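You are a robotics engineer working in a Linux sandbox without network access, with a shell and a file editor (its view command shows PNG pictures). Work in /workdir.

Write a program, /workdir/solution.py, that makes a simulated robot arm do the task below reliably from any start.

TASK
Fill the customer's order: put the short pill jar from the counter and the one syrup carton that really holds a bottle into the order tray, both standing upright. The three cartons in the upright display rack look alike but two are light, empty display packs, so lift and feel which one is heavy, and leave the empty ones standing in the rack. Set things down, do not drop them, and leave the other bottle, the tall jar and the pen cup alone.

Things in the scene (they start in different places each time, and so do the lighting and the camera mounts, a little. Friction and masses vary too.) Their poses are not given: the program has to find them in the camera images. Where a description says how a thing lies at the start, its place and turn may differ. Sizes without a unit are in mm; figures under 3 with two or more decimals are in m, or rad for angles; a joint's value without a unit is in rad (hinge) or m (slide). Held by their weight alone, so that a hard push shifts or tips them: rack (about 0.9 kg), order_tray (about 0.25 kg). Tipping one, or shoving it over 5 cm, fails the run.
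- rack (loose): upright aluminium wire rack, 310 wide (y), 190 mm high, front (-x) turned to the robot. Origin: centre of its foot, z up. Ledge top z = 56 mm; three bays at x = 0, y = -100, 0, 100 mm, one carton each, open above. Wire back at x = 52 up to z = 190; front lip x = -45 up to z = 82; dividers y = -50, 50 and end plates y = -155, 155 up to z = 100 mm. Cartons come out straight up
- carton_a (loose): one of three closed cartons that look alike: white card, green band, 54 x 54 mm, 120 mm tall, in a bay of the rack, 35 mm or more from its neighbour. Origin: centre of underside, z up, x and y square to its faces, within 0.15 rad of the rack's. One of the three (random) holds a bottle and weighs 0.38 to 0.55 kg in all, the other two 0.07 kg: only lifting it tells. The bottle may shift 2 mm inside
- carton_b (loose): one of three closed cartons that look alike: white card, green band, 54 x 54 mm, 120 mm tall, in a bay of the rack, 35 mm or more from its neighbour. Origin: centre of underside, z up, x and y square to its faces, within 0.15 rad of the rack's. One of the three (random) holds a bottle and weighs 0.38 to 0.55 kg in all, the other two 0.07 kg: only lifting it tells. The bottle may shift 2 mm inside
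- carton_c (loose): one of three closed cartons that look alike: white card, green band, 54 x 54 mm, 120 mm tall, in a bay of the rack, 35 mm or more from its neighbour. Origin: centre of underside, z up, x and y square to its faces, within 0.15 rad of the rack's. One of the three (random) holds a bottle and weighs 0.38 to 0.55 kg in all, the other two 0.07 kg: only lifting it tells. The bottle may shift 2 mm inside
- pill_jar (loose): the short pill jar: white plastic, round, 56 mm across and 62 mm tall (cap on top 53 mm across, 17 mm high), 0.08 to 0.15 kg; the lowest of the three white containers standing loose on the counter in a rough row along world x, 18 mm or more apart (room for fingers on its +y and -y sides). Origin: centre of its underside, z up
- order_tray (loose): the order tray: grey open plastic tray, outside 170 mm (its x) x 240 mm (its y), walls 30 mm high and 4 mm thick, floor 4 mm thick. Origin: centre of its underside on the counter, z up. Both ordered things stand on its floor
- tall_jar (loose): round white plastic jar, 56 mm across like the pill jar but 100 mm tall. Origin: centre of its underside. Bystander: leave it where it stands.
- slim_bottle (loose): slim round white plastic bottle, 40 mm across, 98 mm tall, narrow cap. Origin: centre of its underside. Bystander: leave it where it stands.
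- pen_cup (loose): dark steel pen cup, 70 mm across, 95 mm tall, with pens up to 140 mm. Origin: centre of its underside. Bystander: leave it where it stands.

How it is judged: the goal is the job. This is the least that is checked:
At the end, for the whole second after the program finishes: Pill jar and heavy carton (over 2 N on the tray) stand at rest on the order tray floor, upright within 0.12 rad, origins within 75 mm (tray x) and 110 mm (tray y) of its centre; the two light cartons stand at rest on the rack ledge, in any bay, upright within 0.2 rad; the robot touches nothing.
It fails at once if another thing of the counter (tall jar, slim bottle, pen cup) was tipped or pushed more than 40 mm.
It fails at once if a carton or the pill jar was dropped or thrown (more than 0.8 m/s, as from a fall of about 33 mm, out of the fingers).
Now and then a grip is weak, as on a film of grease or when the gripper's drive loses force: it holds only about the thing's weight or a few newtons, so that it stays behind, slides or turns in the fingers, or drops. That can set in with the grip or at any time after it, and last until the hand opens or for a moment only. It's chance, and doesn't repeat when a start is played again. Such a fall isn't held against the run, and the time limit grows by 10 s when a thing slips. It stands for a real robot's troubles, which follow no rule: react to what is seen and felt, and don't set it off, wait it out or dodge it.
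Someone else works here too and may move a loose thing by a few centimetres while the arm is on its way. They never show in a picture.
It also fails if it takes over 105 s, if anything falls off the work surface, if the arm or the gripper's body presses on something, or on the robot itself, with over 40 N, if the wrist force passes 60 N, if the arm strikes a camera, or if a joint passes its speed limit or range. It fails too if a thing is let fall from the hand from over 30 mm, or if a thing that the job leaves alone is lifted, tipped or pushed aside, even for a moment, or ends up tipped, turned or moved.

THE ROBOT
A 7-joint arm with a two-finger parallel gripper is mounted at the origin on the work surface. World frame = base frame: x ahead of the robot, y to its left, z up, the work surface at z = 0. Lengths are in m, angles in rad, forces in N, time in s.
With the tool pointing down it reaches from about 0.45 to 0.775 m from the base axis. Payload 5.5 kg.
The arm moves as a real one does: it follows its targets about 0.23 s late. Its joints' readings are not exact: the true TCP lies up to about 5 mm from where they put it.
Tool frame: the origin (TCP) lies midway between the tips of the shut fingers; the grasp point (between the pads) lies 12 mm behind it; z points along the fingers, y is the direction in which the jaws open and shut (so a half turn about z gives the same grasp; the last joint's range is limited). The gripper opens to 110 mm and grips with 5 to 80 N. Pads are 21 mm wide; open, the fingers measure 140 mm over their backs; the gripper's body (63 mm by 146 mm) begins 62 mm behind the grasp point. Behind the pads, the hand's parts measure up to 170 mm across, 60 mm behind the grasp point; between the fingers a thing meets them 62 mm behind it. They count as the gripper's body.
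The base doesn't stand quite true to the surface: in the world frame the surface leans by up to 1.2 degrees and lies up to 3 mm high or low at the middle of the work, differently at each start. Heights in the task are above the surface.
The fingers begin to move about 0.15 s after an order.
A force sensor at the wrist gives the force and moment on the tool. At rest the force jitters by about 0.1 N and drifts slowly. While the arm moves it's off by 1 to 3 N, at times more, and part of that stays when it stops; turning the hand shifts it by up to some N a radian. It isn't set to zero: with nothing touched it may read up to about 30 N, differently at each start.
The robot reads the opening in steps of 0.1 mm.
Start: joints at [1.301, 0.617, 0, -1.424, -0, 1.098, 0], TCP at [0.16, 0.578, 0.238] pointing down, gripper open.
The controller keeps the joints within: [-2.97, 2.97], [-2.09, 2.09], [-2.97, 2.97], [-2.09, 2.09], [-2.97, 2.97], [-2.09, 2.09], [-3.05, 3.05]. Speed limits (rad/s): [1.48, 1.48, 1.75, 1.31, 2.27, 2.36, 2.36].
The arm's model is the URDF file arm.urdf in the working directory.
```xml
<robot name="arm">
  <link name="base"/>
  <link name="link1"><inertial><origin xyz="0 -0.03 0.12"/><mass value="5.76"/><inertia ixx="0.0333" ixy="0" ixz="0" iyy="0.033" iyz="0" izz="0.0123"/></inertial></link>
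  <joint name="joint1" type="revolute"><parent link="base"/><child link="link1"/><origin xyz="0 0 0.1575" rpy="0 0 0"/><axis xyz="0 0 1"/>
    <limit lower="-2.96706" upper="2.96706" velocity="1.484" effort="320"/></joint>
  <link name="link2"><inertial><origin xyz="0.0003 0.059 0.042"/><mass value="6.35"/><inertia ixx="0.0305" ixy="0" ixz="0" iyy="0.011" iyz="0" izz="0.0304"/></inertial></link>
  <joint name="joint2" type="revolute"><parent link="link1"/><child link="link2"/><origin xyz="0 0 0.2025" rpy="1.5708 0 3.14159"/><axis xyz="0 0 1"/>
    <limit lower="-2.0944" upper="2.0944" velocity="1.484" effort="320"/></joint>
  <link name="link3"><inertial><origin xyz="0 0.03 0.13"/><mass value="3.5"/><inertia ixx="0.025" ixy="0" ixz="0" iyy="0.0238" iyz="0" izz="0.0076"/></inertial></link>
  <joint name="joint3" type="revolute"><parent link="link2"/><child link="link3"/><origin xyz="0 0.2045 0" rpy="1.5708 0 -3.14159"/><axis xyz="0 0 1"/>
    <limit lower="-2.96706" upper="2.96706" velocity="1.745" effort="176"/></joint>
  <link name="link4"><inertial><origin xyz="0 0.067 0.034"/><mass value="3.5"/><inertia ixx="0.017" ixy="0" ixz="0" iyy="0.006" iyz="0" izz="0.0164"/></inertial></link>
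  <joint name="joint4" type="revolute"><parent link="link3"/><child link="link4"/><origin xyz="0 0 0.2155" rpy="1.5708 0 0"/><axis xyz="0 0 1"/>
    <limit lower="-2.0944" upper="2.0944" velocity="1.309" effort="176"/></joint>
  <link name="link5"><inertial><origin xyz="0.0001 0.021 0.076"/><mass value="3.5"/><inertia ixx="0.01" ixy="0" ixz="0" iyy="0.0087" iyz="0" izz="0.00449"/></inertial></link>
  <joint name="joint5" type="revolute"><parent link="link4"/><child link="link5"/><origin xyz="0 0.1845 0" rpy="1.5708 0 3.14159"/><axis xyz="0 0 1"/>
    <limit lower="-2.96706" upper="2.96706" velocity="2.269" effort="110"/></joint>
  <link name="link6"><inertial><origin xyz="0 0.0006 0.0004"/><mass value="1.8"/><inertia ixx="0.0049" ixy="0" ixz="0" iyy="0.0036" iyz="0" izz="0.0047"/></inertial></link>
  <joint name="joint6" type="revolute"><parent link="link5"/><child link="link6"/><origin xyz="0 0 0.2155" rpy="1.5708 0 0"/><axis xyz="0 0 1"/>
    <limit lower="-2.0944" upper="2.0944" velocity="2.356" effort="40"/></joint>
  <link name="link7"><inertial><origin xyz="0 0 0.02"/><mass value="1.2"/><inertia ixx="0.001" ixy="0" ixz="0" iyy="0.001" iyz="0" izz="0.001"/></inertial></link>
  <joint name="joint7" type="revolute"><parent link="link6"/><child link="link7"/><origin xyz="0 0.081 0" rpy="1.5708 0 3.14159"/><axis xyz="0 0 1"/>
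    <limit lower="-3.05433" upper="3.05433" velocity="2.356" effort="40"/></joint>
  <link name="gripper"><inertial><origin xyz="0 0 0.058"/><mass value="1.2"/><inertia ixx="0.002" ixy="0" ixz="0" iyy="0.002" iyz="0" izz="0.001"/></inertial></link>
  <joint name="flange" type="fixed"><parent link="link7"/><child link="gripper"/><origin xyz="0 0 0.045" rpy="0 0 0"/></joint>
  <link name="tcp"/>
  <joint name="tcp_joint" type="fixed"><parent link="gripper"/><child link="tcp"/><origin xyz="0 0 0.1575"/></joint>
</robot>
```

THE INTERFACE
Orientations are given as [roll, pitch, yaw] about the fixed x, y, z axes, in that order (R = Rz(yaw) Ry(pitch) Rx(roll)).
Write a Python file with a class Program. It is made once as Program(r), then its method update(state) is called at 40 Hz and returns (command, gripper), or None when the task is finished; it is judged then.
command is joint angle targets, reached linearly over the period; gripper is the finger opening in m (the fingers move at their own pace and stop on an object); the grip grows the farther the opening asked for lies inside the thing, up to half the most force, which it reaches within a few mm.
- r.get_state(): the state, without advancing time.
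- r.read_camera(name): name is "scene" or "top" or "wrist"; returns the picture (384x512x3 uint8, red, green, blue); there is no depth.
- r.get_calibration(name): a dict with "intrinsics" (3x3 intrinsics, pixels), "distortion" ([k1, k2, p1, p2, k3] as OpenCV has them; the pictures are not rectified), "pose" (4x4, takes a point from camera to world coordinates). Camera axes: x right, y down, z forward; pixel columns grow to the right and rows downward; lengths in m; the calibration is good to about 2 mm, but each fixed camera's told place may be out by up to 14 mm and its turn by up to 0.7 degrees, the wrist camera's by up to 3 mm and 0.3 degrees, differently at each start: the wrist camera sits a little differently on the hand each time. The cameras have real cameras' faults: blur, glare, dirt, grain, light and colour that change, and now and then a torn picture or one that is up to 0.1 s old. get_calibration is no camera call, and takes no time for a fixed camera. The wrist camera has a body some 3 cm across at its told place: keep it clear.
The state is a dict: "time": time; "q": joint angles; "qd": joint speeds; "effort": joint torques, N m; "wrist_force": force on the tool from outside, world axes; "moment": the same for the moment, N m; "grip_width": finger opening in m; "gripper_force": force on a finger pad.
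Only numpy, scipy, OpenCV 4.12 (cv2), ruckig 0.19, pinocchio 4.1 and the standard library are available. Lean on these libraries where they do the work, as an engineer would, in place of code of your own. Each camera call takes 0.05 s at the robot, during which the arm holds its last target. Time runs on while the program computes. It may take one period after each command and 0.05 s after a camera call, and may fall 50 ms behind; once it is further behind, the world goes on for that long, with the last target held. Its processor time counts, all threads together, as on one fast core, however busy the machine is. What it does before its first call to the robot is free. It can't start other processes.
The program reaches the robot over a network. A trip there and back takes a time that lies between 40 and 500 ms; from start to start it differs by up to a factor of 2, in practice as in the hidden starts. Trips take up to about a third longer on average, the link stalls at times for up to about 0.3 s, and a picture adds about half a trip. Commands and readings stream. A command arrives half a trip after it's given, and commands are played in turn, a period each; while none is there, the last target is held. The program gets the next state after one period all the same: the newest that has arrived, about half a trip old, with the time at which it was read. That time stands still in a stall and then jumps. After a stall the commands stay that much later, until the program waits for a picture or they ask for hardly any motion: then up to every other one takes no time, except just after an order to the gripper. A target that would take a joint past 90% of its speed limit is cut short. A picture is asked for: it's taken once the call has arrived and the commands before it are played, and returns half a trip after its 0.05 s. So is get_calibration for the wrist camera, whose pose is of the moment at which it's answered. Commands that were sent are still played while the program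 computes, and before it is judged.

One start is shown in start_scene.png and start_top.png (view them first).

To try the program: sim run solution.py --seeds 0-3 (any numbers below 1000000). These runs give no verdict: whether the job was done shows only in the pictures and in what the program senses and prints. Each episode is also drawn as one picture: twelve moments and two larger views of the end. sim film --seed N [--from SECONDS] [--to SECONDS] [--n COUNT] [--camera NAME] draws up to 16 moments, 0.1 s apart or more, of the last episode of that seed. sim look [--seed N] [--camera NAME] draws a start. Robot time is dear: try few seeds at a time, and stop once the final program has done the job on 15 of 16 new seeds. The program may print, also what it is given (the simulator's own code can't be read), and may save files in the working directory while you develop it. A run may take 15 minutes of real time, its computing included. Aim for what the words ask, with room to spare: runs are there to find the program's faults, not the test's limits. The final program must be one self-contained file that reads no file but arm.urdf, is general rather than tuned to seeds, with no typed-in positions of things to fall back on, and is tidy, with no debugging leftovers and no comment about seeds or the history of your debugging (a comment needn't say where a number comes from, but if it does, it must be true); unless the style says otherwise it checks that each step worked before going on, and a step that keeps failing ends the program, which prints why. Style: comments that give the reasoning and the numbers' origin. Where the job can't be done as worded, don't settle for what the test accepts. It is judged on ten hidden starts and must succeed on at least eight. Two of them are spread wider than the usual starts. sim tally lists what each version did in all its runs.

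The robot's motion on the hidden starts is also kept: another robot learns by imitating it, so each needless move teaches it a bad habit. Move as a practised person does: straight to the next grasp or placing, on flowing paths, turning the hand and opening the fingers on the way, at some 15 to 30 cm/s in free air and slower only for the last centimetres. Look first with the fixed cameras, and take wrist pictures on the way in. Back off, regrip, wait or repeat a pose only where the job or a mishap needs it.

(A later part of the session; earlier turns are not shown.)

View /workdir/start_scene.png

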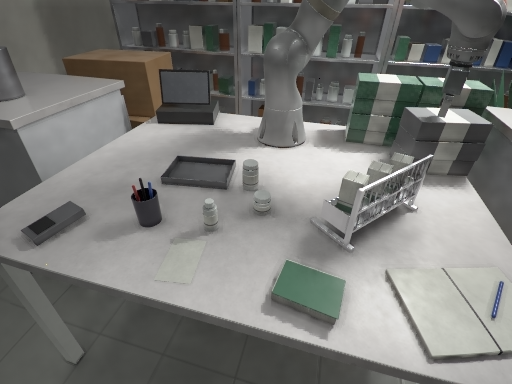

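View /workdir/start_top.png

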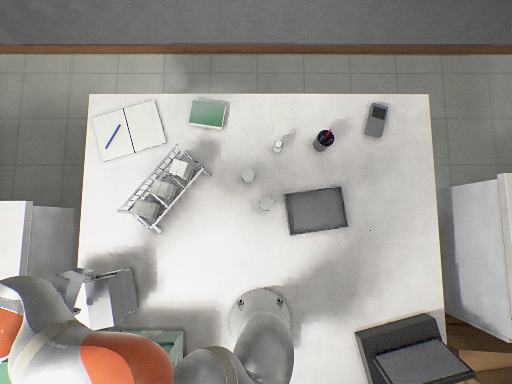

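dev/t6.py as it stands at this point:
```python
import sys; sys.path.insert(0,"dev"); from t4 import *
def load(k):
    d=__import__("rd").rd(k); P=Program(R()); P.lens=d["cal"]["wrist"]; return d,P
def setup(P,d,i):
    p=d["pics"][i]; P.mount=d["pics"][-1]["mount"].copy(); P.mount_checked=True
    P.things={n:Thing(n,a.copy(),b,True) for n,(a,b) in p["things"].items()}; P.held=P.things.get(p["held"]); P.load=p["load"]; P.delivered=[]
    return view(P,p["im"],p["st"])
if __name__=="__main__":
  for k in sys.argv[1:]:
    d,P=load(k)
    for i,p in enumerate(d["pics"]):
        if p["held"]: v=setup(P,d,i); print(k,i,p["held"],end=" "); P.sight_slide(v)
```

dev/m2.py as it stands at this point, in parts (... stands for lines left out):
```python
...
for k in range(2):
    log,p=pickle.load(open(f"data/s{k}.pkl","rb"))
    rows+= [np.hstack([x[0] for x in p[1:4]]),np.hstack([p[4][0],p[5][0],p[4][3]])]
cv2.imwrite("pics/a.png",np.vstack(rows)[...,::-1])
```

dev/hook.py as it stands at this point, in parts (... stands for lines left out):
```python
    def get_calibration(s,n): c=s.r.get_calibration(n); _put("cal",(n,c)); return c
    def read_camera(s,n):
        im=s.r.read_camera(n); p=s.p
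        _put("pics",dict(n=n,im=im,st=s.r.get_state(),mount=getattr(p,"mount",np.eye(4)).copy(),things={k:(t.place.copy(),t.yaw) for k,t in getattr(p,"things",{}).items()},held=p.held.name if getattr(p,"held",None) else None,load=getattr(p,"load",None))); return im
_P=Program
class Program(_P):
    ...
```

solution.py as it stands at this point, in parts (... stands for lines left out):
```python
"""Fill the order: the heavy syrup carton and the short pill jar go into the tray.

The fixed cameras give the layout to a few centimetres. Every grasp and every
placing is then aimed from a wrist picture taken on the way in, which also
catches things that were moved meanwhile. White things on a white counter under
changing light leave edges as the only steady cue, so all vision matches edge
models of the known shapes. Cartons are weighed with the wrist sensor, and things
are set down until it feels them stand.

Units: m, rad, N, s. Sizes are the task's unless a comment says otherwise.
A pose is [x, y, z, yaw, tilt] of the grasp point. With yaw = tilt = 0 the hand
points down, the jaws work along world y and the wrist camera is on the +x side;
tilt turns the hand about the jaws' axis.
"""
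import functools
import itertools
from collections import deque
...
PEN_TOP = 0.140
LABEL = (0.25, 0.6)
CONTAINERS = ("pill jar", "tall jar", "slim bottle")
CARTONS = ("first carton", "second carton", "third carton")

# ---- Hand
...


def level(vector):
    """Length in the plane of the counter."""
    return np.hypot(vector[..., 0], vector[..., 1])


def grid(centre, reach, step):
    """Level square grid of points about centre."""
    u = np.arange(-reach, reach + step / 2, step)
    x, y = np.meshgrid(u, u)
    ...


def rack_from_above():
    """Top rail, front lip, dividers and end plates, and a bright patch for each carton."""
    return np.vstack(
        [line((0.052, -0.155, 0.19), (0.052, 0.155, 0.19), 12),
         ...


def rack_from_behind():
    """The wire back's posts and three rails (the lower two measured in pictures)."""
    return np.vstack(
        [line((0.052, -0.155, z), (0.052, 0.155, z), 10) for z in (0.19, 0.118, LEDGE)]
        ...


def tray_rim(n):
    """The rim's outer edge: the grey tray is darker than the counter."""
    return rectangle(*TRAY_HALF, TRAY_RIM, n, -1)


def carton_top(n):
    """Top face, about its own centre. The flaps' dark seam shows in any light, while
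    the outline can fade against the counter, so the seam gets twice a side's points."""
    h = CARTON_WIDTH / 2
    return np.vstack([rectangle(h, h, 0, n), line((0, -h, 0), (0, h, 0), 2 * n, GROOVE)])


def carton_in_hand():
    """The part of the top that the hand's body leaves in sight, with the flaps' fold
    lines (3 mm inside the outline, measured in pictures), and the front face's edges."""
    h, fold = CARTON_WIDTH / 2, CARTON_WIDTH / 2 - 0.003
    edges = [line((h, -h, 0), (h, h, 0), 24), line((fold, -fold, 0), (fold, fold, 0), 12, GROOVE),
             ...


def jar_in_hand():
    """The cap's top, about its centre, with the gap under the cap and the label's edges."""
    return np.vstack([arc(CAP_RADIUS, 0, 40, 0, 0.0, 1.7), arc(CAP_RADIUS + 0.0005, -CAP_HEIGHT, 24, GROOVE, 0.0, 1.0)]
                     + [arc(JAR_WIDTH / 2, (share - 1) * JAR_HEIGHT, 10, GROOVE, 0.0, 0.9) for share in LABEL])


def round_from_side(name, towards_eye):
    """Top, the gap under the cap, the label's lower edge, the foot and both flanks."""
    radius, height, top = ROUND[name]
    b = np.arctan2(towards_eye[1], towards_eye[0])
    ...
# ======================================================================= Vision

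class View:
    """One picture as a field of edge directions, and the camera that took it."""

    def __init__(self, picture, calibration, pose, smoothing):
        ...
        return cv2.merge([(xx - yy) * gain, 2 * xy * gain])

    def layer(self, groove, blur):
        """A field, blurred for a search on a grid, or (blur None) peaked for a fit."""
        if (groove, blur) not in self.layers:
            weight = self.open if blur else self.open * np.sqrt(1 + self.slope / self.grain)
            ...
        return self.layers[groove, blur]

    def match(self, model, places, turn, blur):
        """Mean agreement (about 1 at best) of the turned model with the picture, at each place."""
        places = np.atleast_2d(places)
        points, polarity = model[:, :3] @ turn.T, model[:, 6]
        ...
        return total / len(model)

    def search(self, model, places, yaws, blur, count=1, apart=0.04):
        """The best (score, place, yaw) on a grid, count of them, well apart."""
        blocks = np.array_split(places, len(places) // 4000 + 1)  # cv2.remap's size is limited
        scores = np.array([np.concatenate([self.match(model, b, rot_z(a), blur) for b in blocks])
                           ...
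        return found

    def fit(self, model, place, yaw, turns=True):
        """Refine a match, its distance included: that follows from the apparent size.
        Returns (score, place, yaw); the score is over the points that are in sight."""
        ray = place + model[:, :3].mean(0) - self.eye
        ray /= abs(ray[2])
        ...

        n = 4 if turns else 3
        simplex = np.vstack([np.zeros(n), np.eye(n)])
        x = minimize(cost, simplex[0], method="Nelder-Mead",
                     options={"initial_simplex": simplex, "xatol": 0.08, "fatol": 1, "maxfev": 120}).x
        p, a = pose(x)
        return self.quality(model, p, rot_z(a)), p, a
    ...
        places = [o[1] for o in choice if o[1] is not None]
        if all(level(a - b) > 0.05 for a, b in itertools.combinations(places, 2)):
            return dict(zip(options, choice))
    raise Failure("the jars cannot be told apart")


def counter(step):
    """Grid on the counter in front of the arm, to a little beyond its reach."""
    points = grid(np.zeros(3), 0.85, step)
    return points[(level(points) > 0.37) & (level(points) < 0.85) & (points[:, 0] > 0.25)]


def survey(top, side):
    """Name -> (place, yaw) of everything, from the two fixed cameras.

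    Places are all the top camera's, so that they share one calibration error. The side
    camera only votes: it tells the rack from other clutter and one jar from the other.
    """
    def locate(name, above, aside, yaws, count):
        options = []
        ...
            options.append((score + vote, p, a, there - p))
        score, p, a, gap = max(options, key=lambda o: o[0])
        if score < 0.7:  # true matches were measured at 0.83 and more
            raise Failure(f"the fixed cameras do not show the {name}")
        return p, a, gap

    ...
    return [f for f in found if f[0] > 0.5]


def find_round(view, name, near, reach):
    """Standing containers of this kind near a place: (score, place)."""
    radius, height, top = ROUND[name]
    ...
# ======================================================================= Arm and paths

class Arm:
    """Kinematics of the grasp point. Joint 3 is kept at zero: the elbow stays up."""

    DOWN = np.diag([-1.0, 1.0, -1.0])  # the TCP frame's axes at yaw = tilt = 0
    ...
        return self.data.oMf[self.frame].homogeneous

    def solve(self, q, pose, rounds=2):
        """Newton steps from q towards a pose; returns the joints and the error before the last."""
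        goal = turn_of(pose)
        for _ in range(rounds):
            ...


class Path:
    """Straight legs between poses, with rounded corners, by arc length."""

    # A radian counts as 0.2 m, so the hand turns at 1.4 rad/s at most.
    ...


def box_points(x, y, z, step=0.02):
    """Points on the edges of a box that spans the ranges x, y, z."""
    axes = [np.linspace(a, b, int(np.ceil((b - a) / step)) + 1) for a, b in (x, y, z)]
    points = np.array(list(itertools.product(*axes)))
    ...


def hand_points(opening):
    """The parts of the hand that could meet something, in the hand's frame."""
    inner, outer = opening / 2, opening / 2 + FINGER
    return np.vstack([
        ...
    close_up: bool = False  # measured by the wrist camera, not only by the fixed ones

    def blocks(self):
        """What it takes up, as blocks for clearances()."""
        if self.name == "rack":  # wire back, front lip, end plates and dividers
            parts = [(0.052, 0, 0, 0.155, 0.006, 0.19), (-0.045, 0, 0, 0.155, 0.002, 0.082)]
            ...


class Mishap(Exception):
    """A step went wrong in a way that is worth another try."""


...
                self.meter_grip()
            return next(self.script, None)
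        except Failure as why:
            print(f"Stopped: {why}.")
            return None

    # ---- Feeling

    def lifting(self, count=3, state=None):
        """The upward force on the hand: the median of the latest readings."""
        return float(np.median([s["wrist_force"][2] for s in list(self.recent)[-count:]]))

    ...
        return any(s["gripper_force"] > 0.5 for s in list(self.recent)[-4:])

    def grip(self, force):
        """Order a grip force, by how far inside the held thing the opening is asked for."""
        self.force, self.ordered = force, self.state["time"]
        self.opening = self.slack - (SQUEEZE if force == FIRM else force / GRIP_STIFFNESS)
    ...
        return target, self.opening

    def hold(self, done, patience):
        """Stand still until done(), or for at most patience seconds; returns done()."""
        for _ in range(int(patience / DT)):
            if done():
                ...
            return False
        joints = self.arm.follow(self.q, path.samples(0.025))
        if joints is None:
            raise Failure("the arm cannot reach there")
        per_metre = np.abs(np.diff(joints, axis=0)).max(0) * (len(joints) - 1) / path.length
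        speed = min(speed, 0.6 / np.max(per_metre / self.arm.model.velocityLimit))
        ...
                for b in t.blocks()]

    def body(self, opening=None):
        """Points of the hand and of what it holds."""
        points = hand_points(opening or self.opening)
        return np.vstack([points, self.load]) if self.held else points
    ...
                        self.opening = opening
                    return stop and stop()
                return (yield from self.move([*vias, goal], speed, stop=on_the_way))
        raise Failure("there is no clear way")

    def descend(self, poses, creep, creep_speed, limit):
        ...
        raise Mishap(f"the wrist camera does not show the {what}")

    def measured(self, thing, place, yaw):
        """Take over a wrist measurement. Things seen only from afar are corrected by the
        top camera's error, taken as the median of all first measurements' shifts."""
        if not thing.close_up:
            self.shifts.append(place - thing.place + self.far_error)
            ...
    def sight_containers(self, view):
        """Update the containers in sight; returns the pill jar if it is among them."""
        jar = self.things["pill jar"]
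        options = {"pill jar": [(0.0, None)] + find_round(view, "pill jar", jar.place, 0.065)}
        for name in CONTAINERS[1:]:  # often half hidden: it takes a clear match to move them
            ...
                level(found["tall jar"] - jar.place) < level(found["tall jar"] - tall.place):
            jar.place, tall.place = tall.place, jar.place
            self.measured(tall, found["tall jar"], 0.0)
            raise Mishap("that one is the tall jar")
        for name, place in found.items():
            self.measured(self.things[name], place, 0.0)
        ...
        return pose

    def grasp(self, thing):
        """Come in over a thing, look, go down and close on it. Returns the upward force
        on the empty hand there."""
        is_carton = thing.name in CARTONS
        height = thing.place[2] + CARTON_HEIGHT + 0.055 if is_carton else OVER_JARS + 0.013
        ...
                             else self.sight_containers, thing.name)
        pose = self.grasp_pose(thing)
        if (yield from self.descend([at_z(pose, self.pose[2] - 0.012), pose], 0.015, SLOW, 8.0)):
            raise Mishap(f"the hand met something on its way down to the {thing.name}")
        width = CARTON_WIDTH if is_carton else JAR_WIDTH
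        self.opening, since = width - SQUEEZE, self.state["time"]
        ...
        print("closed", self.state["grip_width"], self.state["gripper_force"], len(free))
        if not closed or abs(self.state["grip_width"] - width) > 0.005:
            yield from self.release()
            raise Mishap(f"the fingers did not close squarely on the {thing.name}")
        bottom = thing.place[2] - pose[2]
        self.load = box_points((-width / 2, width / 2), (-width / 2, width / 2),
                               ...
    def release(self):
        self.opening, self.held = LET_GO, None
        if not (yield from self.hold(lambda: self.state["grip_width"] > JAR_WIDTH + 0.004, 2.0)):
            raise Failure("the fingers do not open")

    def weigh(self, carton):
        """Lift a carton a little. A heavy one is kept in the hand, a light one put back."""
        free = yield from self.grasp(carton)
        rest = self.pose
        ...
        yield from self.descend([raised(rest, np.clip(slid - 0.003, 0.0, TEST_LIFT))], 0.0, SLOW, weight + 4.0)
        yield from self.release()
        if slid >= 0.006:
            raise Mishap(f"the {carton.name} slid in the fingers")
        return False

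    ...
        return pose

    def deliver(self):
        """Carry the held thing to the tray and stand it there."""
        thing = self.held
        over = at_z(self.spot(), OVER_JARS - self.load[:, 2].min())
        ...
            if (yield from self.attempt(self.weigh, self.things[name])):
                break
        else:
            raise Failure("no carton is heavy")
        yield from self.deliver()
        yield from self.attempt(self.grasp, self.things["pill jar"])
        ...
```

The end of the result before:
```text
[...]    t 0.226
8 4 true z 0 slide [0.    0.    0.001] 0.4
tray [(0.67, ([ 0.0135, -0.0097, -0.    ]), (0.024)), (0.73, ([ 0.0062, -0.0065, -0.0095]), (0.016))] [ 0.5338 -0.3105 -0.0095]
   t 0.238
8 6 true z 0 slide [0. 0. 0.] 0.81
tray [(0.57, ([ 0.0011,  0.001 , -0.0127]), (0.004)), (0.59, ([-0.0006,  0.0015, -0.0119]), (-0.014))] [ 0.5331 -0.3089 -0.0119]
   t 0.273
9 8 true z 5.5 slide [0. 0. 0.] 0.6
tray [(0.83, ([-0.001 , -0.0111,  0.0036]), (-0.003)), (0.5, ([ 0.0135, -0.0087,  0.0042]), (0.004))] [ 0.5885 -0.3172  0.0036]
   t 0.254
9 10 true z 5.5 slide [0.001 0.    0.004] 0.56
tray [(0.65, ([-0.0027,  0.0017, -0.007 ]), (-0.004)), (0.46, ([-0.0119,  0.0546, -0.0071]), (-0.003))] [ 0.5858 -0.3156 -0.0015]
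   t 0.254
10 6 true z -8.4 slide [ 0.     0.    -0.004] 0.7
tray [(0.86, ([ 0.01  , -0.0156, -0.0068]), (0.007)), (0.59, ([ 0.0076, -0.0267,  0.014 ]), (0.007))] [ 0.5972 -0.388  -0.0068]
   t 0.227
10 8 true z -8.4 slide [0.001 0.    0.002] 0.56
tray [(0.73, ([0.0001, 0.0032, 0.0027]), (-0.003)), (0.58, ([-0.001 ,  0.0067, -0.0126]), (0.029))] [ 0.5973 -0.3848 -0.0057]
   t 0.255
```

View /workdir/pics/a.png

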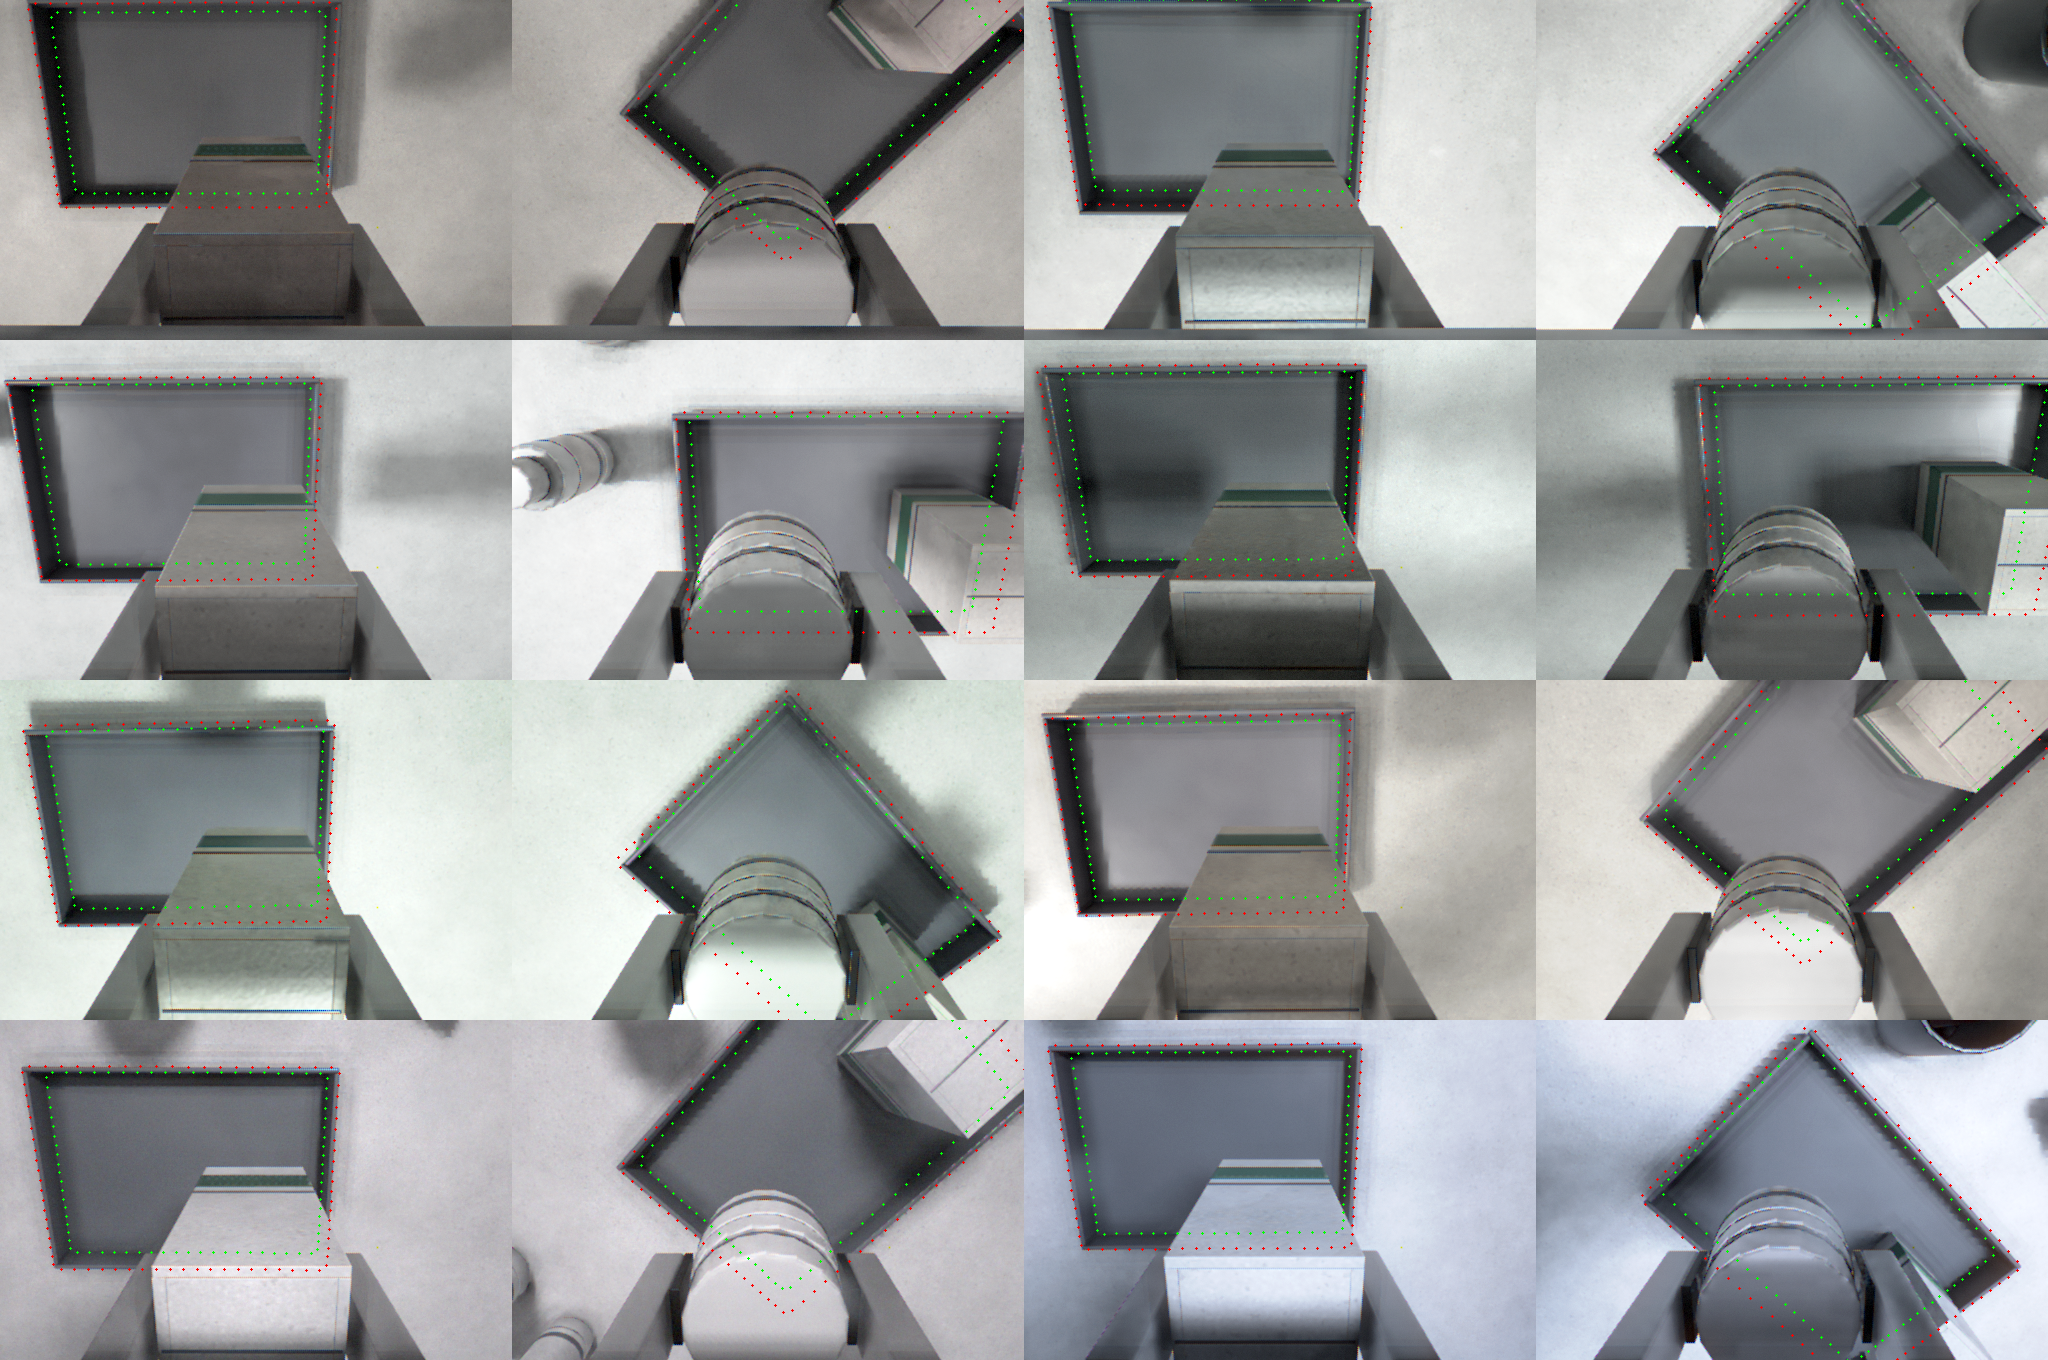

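```bash
cd /workdir; cat > dev/t9.py <<'E'
import sys; sys.path.insert(0,"dev"); from t6 import *
o=[]
for k,i in ((4,8),(5,8),(9,8),(7,6)):
    d,P=load(k); v=setup(P,d,i); Y,Z=np.meshgrid(np.arange(.035,-.035,-.0002),np.arange(.125,-.01,-.0002))
    u=v.project(v.hand[:3,3]+np.stack([Y*0+.027,Y,Z-.09],-1)@v.hand[:3,:3].T).astype(np.float32); g=cv2.remap(d["pics"][i]["im"],u[...,0],u[...,1],cv2.INTER_CUBIC)[...,::-1].copy()
    for z in range(0,121,10): cv2.putText(g,"-%d"%z,(0,int((125-z)*5)+4),0,.4,(0,0,255))
    o.append(g)
cv2.imwrite("pics/a.png",np.hstack(o))
E
python3 dev/t9.py
```

View /workdir/pics/a.png

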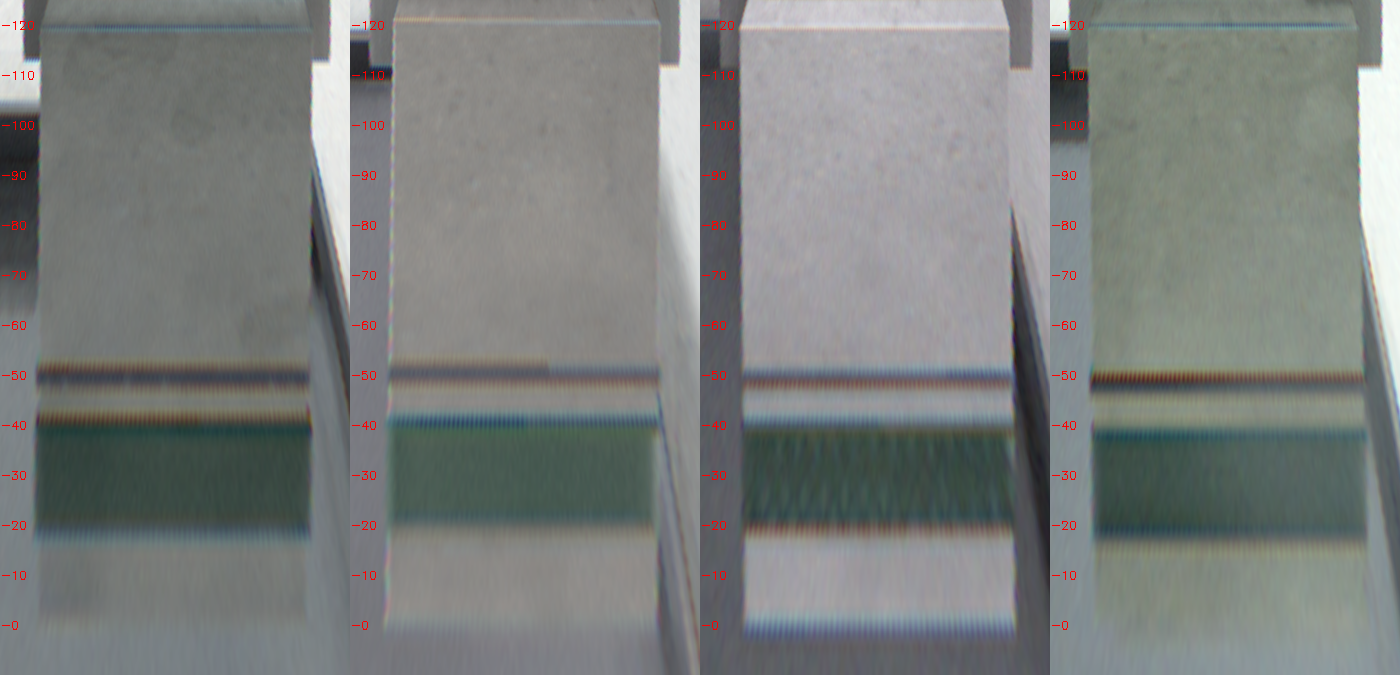

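```bash
cd /workdir; cp solution.py dev/v1.py; cat > solution.py <<'E'
"""Fill the order: the heavy syrup carton and the short pill jar go into the tray.

The fixed cameras give the layout to a few centimetres. Every grasp and every
placing is then aimed from a wrist picture taken on the way in, which also
catches things that were moved meanwhile. White things on a white counter under
changing light leave edges as the only steady cue, so all vision matches edge
models of the known shapes. Cartons are weighed with the wrist sensor, and things
are lowered until it feels them stand. A thing that slips out of the fingers is
looked for, stood up again if it toppled, and brought to the tray.

Units: m, rad, N, s. Sizes are the task's unless a comment says otherwise.
A pose is [x, y, z, yaw, tilt] of the grasp point. With yaw = tilt = 0 the hand
points down, the jaws work along world y and the wrist camera is on the +x side;
tilt leans the hand towards that side, about the jaws' axis.
"""
import functools
import itertools
from collections import deque
from dataclasses import dataclass

import cv2
import numpy as np
import pinocchio as pin
import ruckig
from scipy.optimize import minimize

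cv2.setNumThreads(1)  # all threads' time is charged, so more of them gain nothing

DT = 1 / 40
UP = np.array([0.0, 0.0, 1.0])

# ---- Things
CARTONS = ("first carton", "second carton", "third carton")
CONTAINERS = ("pill jar", "tall jar", "slim bottle")
CARTON_WIDTH, CARTON_HEIGHT = 0.054, 0.120
JAR_WIDTH, JAR_HEIGHT, CAP_HEIGHT = 0.056, 0.062, 0.017
LEDGE, BAYS = 0.056, (0.1, 0.0, -0.1)  # bays in the order met on the way to the tray
TRAY_HALF, TRAY_RIM, TRAY_WALL = np.array([0.085, 0.120]), 0.030, 0.004
PEN_TOP = 0.140
# Measured in wrist pictures: the caps' top faces, the labels' edges as shares of the
# height, and the heights of a carton's green band and of the dark line above it.
CAP_RADIUS, SLIM_CAP_RADIUS = 0.0258, 0.0125
LABEL = (0.25, 0.6)
BAND, STRIPE = (0.018, 0.040), 0.0495
ROUND = {  # radius, height, radius of the top
    "pill jar": (JAR_WIDTH / 2, JAR_HEIGHT, CAP_RADIUS), "tall jar": (JAR_WIDTH / 2, 0.100, CAP_RADIUS),
    "slim bottle": (0.020, 0.098, SLIM_CAP_RADIUS), "pen cup": (0.035, 0.095, 0.035)}

# ---- Hand
TIP = 0.012  # the TCP lies this far beyond the grasp point
FINGER = 0.015  # thickness: (140 - 110) / 2 mm
PAD_HALF, PAD_END = 0.0105, 0.013  # half width; half length, measured in pictures
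OPEN = 0.076  # 10 mm either side of a thing, and 9 mm left in the 35 mm between cartons
LET_GO = 0.068  # keeps the fingers off the tray's walls
CARTON_GRIP = 0.090  # grasp height: the hand's body then passes 16 mm over the wire back
JAR_GRIP = 0.044  # half the pad is on the jar's body, and the tips stay above the tray's rim

# ---- Forces
# Measured: the grip grows by 30 N for each mm that the opening asked for lies inside
# the thing, up to 40 N, at which the pads have given 0.3 mm.
FIRM, GRIP_STIFFNESS, GIVE = 40.0, 30e3, 0.0003
SQUEEZE = 0.006  # for a firm grip: enough to catch the jar by its cap, should it slide
# The arm was measured to press with some 25 N per mm and cannot be stopped within a
# millimetre over this link. So the grip is eased before any contact, and the pads
# (measured friction about 1) slide at 15 to 25 N instead.
EASY, EASY_PER_WEIGHT = 7.0, 1.8
TOUCH = 4.0  # above the sensor's 3 N of error in motion, well below that sliding force
HEAVY, UNSURE = 2.3, 0.6  # about midway between 0.7 N and 3.7 N; closer than this, weigh again
TEST_LIFT = 0.015  # plain to see in a picture, and harmless to fall from

# ---- Motion
FAST, APPROACH, SLOW, CREEP = 0.28, 0.18, 0.06, 0.022
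ACCELERATION, JERK = 0.8, 6.0
LEAD = 0.09  # targets run this far ahead, to cancel most of the lag's measured 0.13 s tail
MARGIN = 0.02  # room kept in passing
OVER_JARS = 0.13  # the tallest container, 9 mm for the counter's lean, and that margin

# Edge matches were measured at 0.45 to 0.85 when true and mostly under 0.4 when false.
MATCH = 0.4


class Failure(Exception):
    """The job cannot go on; the message says why."""


class Mishap(Exception):
    """A step went wrong in a way that is worth another try."""


def rot_z(angle):
    return pin.rpy.rotate("z", float(angle))


def rot_y(angle):
    return pin.rpy.rotate("y", float(angle))


def wrap(angle, period):
    return (angle + period / 2) % period - period / 2


def level(vector):
    """Length in the plane of the counter."""
    return np.hypot(vector[..., 0], vector[..., 1])


def bearing(vector):
    return np.arctan2(vector[1], vector[0])


def grid(centre, reach, step):
    """Level square grid of points about centre."""
    u = np.arange(-reach, reach + step / 2, step)
    x, y = np.meshgrid(u, u)
    return centre + np.c_[x.ravel(), y.ravel(), np.zeros(x.size)]


def first(option):
    return option[0]


# ======================================================================= Edge models
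# A model has one row per edge point: place (3), tangent (3), polarity. Polarity is
# +1 if the picture is brighter to the tangent's left, -1 if darker, 0 if unknown,
# and GROOVE for a thin dark line.
GROOVE = 2


def line(a, b, n, polarity=0):
    a, b = np.array(a, float), np.array(b, float)
    u = (np.arange(n)[:, None] + 0.5) / n
    return np.c_[a + u * (b - a), np.tile((b - a) / np.linalg.norm(b - a), (n, 1)), np.full(n, polarity)]


def rectangle(hx, hy, z, n, polarity=0):
    c = [(hx, hy, z), (-hx, hy, z), (-hx, -hy, z), (hx, -hy, z)]
    return np.vstack([line(c[i - 1], c[i], n, polarity) for i in range(4)])


def arc(radius, z, n, polarity=0, middle=0.0, half=np.pi):
    a = middle + half * (2 * (np.arange(n) + 0.5) / n - 1)
    c, s = np.cos(a), np.sin(a)
    return np.c_[radius * c, radius * s, np.full(n, z), -s, c, np.zeros(n), np.full(n, polarity)]


def shifted(model, offset):
    return model + np.r_[offset, np.zeros(4)]


def turned(model, turn):
    return np.c_[model[:, :3] @ turn.T, model[:, 3:6] @ turn.T, model[:, 6]]


def rack_from_above():
    """Top rail, front lip, dividers and end plates, and a bright patch for each carton."""
    return np.vstack(
        [line((0.052, -0.155, 0.19), (0.052, 0.155, 0.19), 12),
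         line((-0.045, -0.155, 0.082), (-0.045, 0.155, 0.082), 10)]
        + [line((-0.045, y, 0.1), (0.05, y, 0.1), 3) for y in (-0.155, -0.05, 0.05, 0.155)]
        + [shifted(arc(0.030, LEDGE + CARTON_HEIGHT, 8, 1), (0, y, 0)) for y in BAYS])


def rack_from_behind():
    """The wire back's posts and three rails (the lower two measured in pictures)."""
    return np.vstack(
        [line((0.052, -0.155, z), (0.052, 0.155, z), 10) for z in (0.19, 0.118, LEDGE)]
        + [line((0.052, y, 0.01), (0.052, y, 0.19), 8) for y in (-0.155, 0.155)])


def tray_rim(n):
    """The rim's outer edge: the grey tray is darker than the counter."""
    return rectangle(*TRAY_HALF, TRAY_RIM, n, -1)


def carton_top(n):
    """Top face, about its own centre. The flaps' dark seam shows in any light, while
    the outline can fade against the counter, so the seam gets twice a side's points."""
    h = CARTON_WIDTH / 2
    return np.vstack([rectangle(h, h, 0, n), line((0, -h, 0), (0, h, 0), 2 * n, GROOVE)])


def carton_in_hand():
    """The part of the top that the hand's body leaves in sight, with the flaps' fold
    lines (3 mm inside the outline, measured in pictures), and the front face's edges."""
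    h, fold = CARTON_WIDTH / 2, CARTON_WIDTH / 2 - 0.003
    edges = [line((h, -h, 0), (h, h, 0), 24), line((fold, -fold, 0), (fold, fold, 0), 12, GROOVE),
             line((0, -h, 0), (0, h, 0), 8, GROOVE)]
    for side in (-1, 1):
        edges += [line((0.004, side * h, 0), (h, side * h, 0), 16),
                  line((0.004, side * fold, 0), (fold, side * fold, 0), 6, GROOVE),
                  line((h, side * h, 0), (h, side * h, -0.02), 6)]
    return np.vstack(edges)


def carton_side():
    """The -x face, which is up when the carton lies, about the carton's middle. The
    band is near the foot, so it tells which end is which."""
    h, z = CARTON_WIDTH / 2, CARTON_HEIGHT / 2
    across = [(0.0, 0), (BAND[0], 1), (BAND[1], -1), (STRIPE, GROOVE), (CARTON_HEIGHT, 0)]
    return np.vstack([line((-h, -h, at - z), (-h, h, at - z), 12, polarity) for at, polarity in across]
                     + [line((-h, y, -z), (-h, y, z), 18) for y in (-h, h)])


def jar_side():
    """The pill jar's -x half, which is up when it lies, about its middle. The dark gap
    under the cap tells which end is which."""
    r, z = JAR_WIDTH / 2, JAR_HEIGHT / 2
    rings = [(r, -z, 14, 0), (CAP_RADIUS, z, 14, 0), (CAP_RADIUS, z - CAP_HEIGHT, 20, GROOVE)]
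    rings += [(r, share * JAR_HEIGHT - z, 8, GROOVE) for share in LABEL]
    return np.vstack([arc(*ring, np.pi, 1.2) for ring in rings]
                     + [line((0, side * r, -z), (0, side * r, z - 0.02), 10) for side in (-1, 1)]
                     + [line((0, y, z - CAP_HEIGHT), (0, y, z), 4) for y in (-CAP_RADIUS, CAP_RADIUS)])


def jar_in_hand():
    """The cap's top, about its centre, with the gap under the cap and the label's edges."""
    return np.vstack(
        [arc(CAP_RADIUS, 0, 40, 0, 0.0, 1.7), arc(CAP_RADIUS + 0.0005, -CAP_HEIGHT, 24, GROOVE, 0.0, 1.0)]
        + [arc(JAR_WIDTH / 2, (share - 1) * JAR_HEIGHT, 10, GROOVE, 0.0, 0.9) for share in LABEL])


def round_from_above(name):
    _, height, top = ROUND[name]
    return arc(top, height, 20, -1 if name == "pen cup" else 1)


def round_from_side(name, towards_eye):
    """Top, the gap under the cap, the label's lower edge, the foot and both flanks."""
    radius, height, top = ROUND[name]
    front = bearing(towards_eye)
    flanks = [radius * rot_z(front + side)[:, 0] for side in (-np.pi / 2, np.pi / 2)]
    rings = ((top, height - CAP_HEIGHT), (radius, LABEL[0] * height), (radius, 0.0))
    return np.vstack([arc(top, height, 16)] + [arc(r, z, 6, 0, front, 1.1) for r, z in rings]
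                     + [line(f, f + (height - 0.02) * UP, int(height / 0.012)) for f in flanks])


def finger_edges(opening):
    """The pads' and fingertips' outlines as the wrist camera sees them, in the hand's frame."""
    edges = []
    for side in (-1, 1):
        inner, outer = side * opening / 2, side * (opening / 2 + FINGER)
        pad = [(x * PAD_HALF, inner, z * PAD_END) for x, z in ((1, 1), (1, -1), (-1, -1), (-1, 1))]
        edges += [line(pad[i - 1], pad[i], 8) for i in (1, 2, 3)]
        edges += [line(pad[1], (PAD_HALF, outer, -PAD_END), 8)]
    return np.vstack(edges)


# ======================================================================= Vision

class View:
    """One picture as a field of edge directions, and the camera that took it."""

    def __init__(self, picture, calibration, pose, smoothing):
        K = calibration["intrinsics"]
        grey = cv2.cvtColor(picture, cv2.COLOR_RGB2GRAY)
        if np.any(calibration["distortion"]):
            grey = cv2.undistort(grey, K, calibration["distortion"])
        # In log brightness an edge is as strong in shadow as in light; the offset
        # keeps the grain of the darkest parts down.
        self.grey = cv2.GaussianBlur(np.log(grey.astype(np.float32) + 20), (0, 0), smoothing)
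        gx, gy = (cv2.Sobel(self.grey, cv2.CV_32F, *d, scale=1 / 8) for d in ((1, 0), (0, 1)))
        self.slope = cv2.magnitude(gx, gy) + 1e-6
        # Most of a picture is plain, so the median slope measures the grain. Edges
        # well above it all count about 1: a faint rim weighs as much as a hard shadow.
        self.grain = max(3 * float(np.median(self.slope[::4, ::4])), 0.003)
        gain = 1 / (self.slope + self.grain)
        # The doubled angle ignores polarity, and averages to zero in clutter.
        self.steps = cv2.merge([(gx * gx - gy * gy) * gain / self.slope, 2 * gx * gy * gain / self.slope,
                                gx * gain, gy * gain])
        self.in_sight = np.ones(grey.shape, np.float32)
        self.eye, self.A = pose[:3, 3].copy(), K @ pose[:3, :3].T
        self.layers = {}

    @functools.cached_property
    def grooves(self):
        """Like steps, for thin dark lines. Black-hat filtering answers to those but not
        to steps, and the brightness curves most across them."""
        xx, yy, xy = (cv2.Sobel(self.grey, cv2.CV_32F, *d) for d in ((2, 0), (0, 2), (1, 1)))
        depth = cv2.morphologyEx(self.grey, cv2.MORPH_BLACKHAT, np.ones((5, 5), np.uint8))
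        depth = np.where(xx + yy > 0, depth, 0)
        gain = 1.5 * depth / (depth + 3 * self.grain) / (cv2.magnitude(xx - yy, 2 * xy) + 1e-6)
        return cv2.merge([(xx - yy) * gain, 2 * xy * gain])

    def project(self, points):
        h = (points - self.eye) @ self.A.T
        return h[..., :2] / h[..., 2:]

    def layer(self, groove, blur):
        """A field, blurred for a search on a grid, or (blur None) peaked for a fit."""
        if (groove, blur) not in self.layers:
            weight = self.in_sight if blur else self.in_sight * np.sqrt(1 + self.slope / self.grain)
            field = (self.grooves if groove else self.steps) * weight[..., None]
            self.layers[groove, blur] = cv2.GaussianBlur(field, (0, 0), blur or 0.8)
        return self.layers[groove, blur]

    def match(self, model, places, turn, blur):
        """Mean agreement (about 1 at best) of the turned model with the picture, at each place."""
        places = np.atleast_2d(places)
        points, polarity = model[:, :3] @ turn.T, model[:, 6]
        middle = places.mean(0) + points
        along = self.project(middle + 1e-3 * model[:, 3:6] @ turn.T) - self.project(middle)
        a = np.arctan2(along[:, 1], along[:, 0])
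        plain = np.where(np.abs(polarity) == 1, 0.5, 1.0)
        wanted = np.array([-plain * np.cos(2 * a), -plain * np.sin(2 * a),
                           polarity / 2 * np.sin(a), -polarity / 2 * np.cos(a)], np.float32).T
        hp = (self.A @ points.T).astype(np.float32)
        hc = (self.A @ (places - self.eye).T).astype(np.float32)
        total = 0
        for groove in (False, True):
            rows = (polarity == GROOVE) == groove
            if rows.any():
                u, v, w = (hc[i][:, None] + hp[i, rows] for i in range(3))
                seen = cv2.remap(self.layer(groove, blur), u / w, v / w, cv2.INTER_LINEAR)
                total = total + seen.reshape(len(places), -1) @ wanted[rows, :seen.shape[2]].ravel()
        return total / len(model)

    def search(self, model, places, yaws, blur, count=1, apart=0.04):
        """The best (score, place, yaw) on a grid, count of them, well apart."""
        blocks = np.array_split(places, len(places) // 4000 + 1)  # cv2.remap's size is limited
        scores = np.array([np.concatenate([self.match(model, b, rot_z(a), blur) for b in blocks])
                           for a in yaws])
        best, found = scores.max(0), []
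        for _ in range(count):
            i = best.argmax()
            found.append((float(best[i]), places[i], yaws[scores[:, i].argmax()]))
            best[level(places - places[i]) < apart] = -1
        return found

    def fit(self, model, place, yaw, turns=True):
        """Refine a match, its distance included: that follows from the apparent size.
        Returns (quality, place, yaw)."""
        ray = place + rot_z(yaw) @ model[:, :3].mean(0) - self.eye
        ray /= abs(ray[2])

        def pose(x):  # one unit of each unknown moves the outline by about a millimetre
            return place + 1e-3 * (np.r_[x[:2], 0] + 4 * x[2] * ray), yaw + (0.02 * x[3] if turns else 0)

        def cost(x):
            p, a = pose(x)
            return -self.match(model, p, rot_z(a), None)[0]

        simplex = np.eye(5, 4, -1) if turns else np.eye(4, 3, -1)
        options = {"initial_simplex": simplex, "xatol": 0.08, "fatol": 1, "maxfev": 120}
        p, a = pose(minimize(cost, simplex[0], method="Nelder-Mead", options=options).x)
        return self.quality(model, p, rot_z(a)), p, a

    def quality(self, model, place, turn):
        """Agreement per point in sight; a model with under 60% in sight is marked down."""
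        pixels = self.project(place + model[:, :3] @ turn.T).astype(np.float32)
        share = cv2.remap(self.in_sight, pixels[None], None, cv2.INTER_NEAREST).mean()
        return float(self.match(model, place, turn, 0.8)[0] / max(share, 0.6))


class WristView(View):
    """A wrist picture, in which the hand's own parts can be left out of the matching."""

    def __init__(self, picture, calibration, hand, mount, opening):
        super().__init__(picture, calibration, hand @ mount, 1.0)
        self.origin, self.turn, self.opening = hand[:3, 3], hand[:3, :3], opening

    def hide(self, part):
        pixels = self.project(self.origin + part @ self.turn.T)
        hull = cv2.convexHull(np.round(pixels).astype(np.int32))
        cv2.fillConvexPoly(self.in_sight, hull, 0)
        cv2.polylines(self.in_sight, [hull], True, 0, 7)
        self.layers.clear()

    def hide_body(self):
        self.hide(box_points((0, 0.021), (-0.07, 0.07), (0.06, 0.06), 1))  # its edge, measured in pictures

    def hide_fingers(self):
        for finger in finger_points(self.opening, 0.06):
            self.hide(finger)

    def mount_error(self):
        """The camera sits up to 3 mm from its told place, and the fingers in the picture
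        show where. Returns that shift in the hand's frame, or None if they are unclear."""
        model, found = finger_edges(self.opening), self.origin
        cube = np.array(list(itertools.product(range(-5, 6), repeat=3)))
        for step, blur in ((0.001, 1.5), (0.0002, None)):
            places = found + step * cube
            found = places[self.match(model, places, self.turn, blur).argmax()]
        # Dark pads on dark fingers match less well than things do.
        if self.quality(model, found, self.turn) < 0.6 * MATCH:
            return None
        return self.turn.T @ (self.origin - found)


def share_out(options):
    """Name -> place: the best choice from each thing's (score, place) options in which
    no two things stand in one place. Both jars' caps look the same from above."""
    for choice in sorted(itertools.product(*options.values()), key=lambda c: -sum(map(first, c))):
        places = [place for _, place in choice if place is not None]
        if all(level(a - b) > 0.05 for a, b in itertools.combinations(places, 2)):
            return {name: place for name, (_, place) in zip(options, choice) if place is not None}
    raise Mishap("the jars cannot be told apart")


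def counter(step):
    """Grid on the counter in front of the arm, to a little beyond its reach."""
    points = grid(np.zeros(3), 0.85, step)
    return points[(level(points) > 0.35) & (level(points) < 0.85) & (points[:, 0] > 0.2)]


def survey(top, side):
    """Name -> (place, yaw) of everything, from the two fixed cameras.

    Places are all the top camera's, so that they share one calibration error. The side
    camera only votes: it tells the rack from other clutter and one jar from the other.
    """
    def locate(name, above, aside, yaws, count):
        options = []
        for _, p, a in top.search(above, counter(0.014), yaws, 1.8, count):
            score, p, a = top.search(above, grid(p, 0.012, 0.003), a + np.linspace(-0.08, 0.08, 7), 0.8)[0]
            # The two cameras' errors add up to some 45 mm on the counter.
            vote, there, _ = side.search(aside, grid(p, 0.045, 0.005), [a - 0.03, a, a + 0.03], 1.0)[0]
            options.append((score + vote, p, a, there - p))
        score, p, a, gap = max(options, key=first)
        if score < 0.65:  # true matches were measured at 0.8 and more
            raise Mishap(f"the fixed cameras do not show the {name}")
        return p, a, gap

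    tray, tray_yaw, tray_gap = locate("tray", tray_rim(6), tray_rim(10), np.arange(-1.57, 1.57, 0.12), 2)
    rack, rack_yaw, rack_gap = locate("rack", rack_from_above(), rack_from_behind(),
                                      np.arange(-0.8, 1.7, 0.12), 4)
    layout = {"tray": (tray, tray_yaw), "rack": (rack, rack_yaw)}
    # Cartons were seen turned by up to 0.55 rad in their bays, so each turn is measured.
    square = rectangle(CARTON_WIDTH / 2, CARTON_WIDTH / 2, CARTON_HEIGHT, 6, 1)
    for name, y in zip(CARTONS, BAYS):
        bay = rack + rot_z(rack_yaw) @ [0, y, LEDGE]
        yaws = rack_yaw + np.arange(-0.66, 0.7, 0.06)
        layout[name] = (bay, top.search(square, grid(bay, 0.006, 0.003), yaws, 0.8)[0][2])

    def outside(places):  # of the rack with its feet, and of the tray
        for centre, yaw, half in ((rack, rack_yaw, (0.095, 0.175)), (tray, tray_yaw, TRAY_HALF + 0.015)):
            places = places[np.any(np.abs((places - centre) @ rot_z(yaw))[:, :2] > half, axis=1)]
        return places

    cup = top.search(round_from_above("pen cup"), outside(counter(0.007)), [0.0], 1.0)[0][1]
    layout["pen cup"] = (cup, 0.0)
    # The row of containers runs along x, between rack and tray.
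    row = outside(counter(0.004))
    between = np.abs(row[:, 1] - (rack[1] + tray[1]) / 2) < abs(rack[1] - tray[1]) / 2 + 0.02
    row = row[between & (level(row - cup) > 0.07)]
    options = {name: [] for name in CONTAINERS}
    for name in CONTAINERS:
        for score, p, _ in top.search(round_from_above(name), row, [0.0], 0.6, 8, 0.02):
            near = grid(p + (tray_gap + rack_gap) / 2, 0.018, 0.003)
            vote = side.search(round_from_side(name, side.eye - p), near, [0.0], 0.6)[0][0]
            options[name].append((score + vote, p))
    return layout | {name: (place, 0.0) for name, place in share_out(options).items()}


# The finders below work in wrist pictures. Each looks within reach of a place and at
# about its height, and returns a list of (quality, place, yaw).

def find_cartons(view, near, reach):
    """Standing cartons, by their tops."""
    top, found = CARTON_HEIGHT * UP, []
    for _, p, a in view.search(carton_top(6), grid(near + top, reach, 0.005),
                               np.arange(0, np.pi, 0.11), 3.5, 6, 0.02):
        score, p, a = view.search(carton_top(10), grid(p, 0.0045, 0.0015),
                                  a + np.linspace(-0.08, 0.08, 5), 1.5)[0]
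        if score > 0.6 * MATCH:
            score, p, a = view.fit(carton_top(16), p, a)
            # The rack's wires can mimic a top with up to 0.42.
            if score > MATCH + 0.07 and abs((p - top - near)[2]) < 0.025:
                found.append((score, p - top, a))
    return found


def find_round(view, name, near, reach):
    """Standing containers of one kind, by their caps."""
    radius, height, top = ROUND[name]
    front = bearing(view.eye - near)
    # Under the hand's shadow a cap can be darker than the counter, so no polarity.
    cap = [arc(top, height, 48), arc(top + 0.0005, height - CAP_HEIGHT, 14, GROOVE, front, 0.9)]
    label = [arc(radius, share * height, 6, GROOVE, front, 0.8) for share in LABEL]
    found = []
    for _, p, _ in view.search(np.vstack(cap + label)[::2], grid(near, reach, 0.0025), [0.0], 2.5, 3, 0.008):
        score, p, _ = view.fit(np.vstack(cap), p, 0.0, turns=False)
        if score > 0.85 * MATCH and abs(p[2] - near[2]) < 0.018:  # half the jars' difference in height
            found.append((score, p, 0.0))
    return found


def find_lying(view, thing, near, reach):
    """A toppled carton or pill jar, flat or with one end on the tray's wall. Here a
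    place is its middle, and its lean is given as a fourth item."""
    side = carton_side() if thing.is_carton else jar_side()
    flat = turned(side, rot_y(np.pi / 2))
    found = []
    for _, p, a in view.search(flat[::2], grid(near, reach, 0.004), np.arange(0, 2 * np.pi, 0.12), 3.0, 5, 0.012):
        for half_turn in (0, np.pi):  # at this blur the jar's two ends look much alike
            _, q, b = view.search(flat, grid(p, 0.006, 0.0015), a + half_turn + np.linspace(-0.1, 0.1, 5), 1.5)[0]
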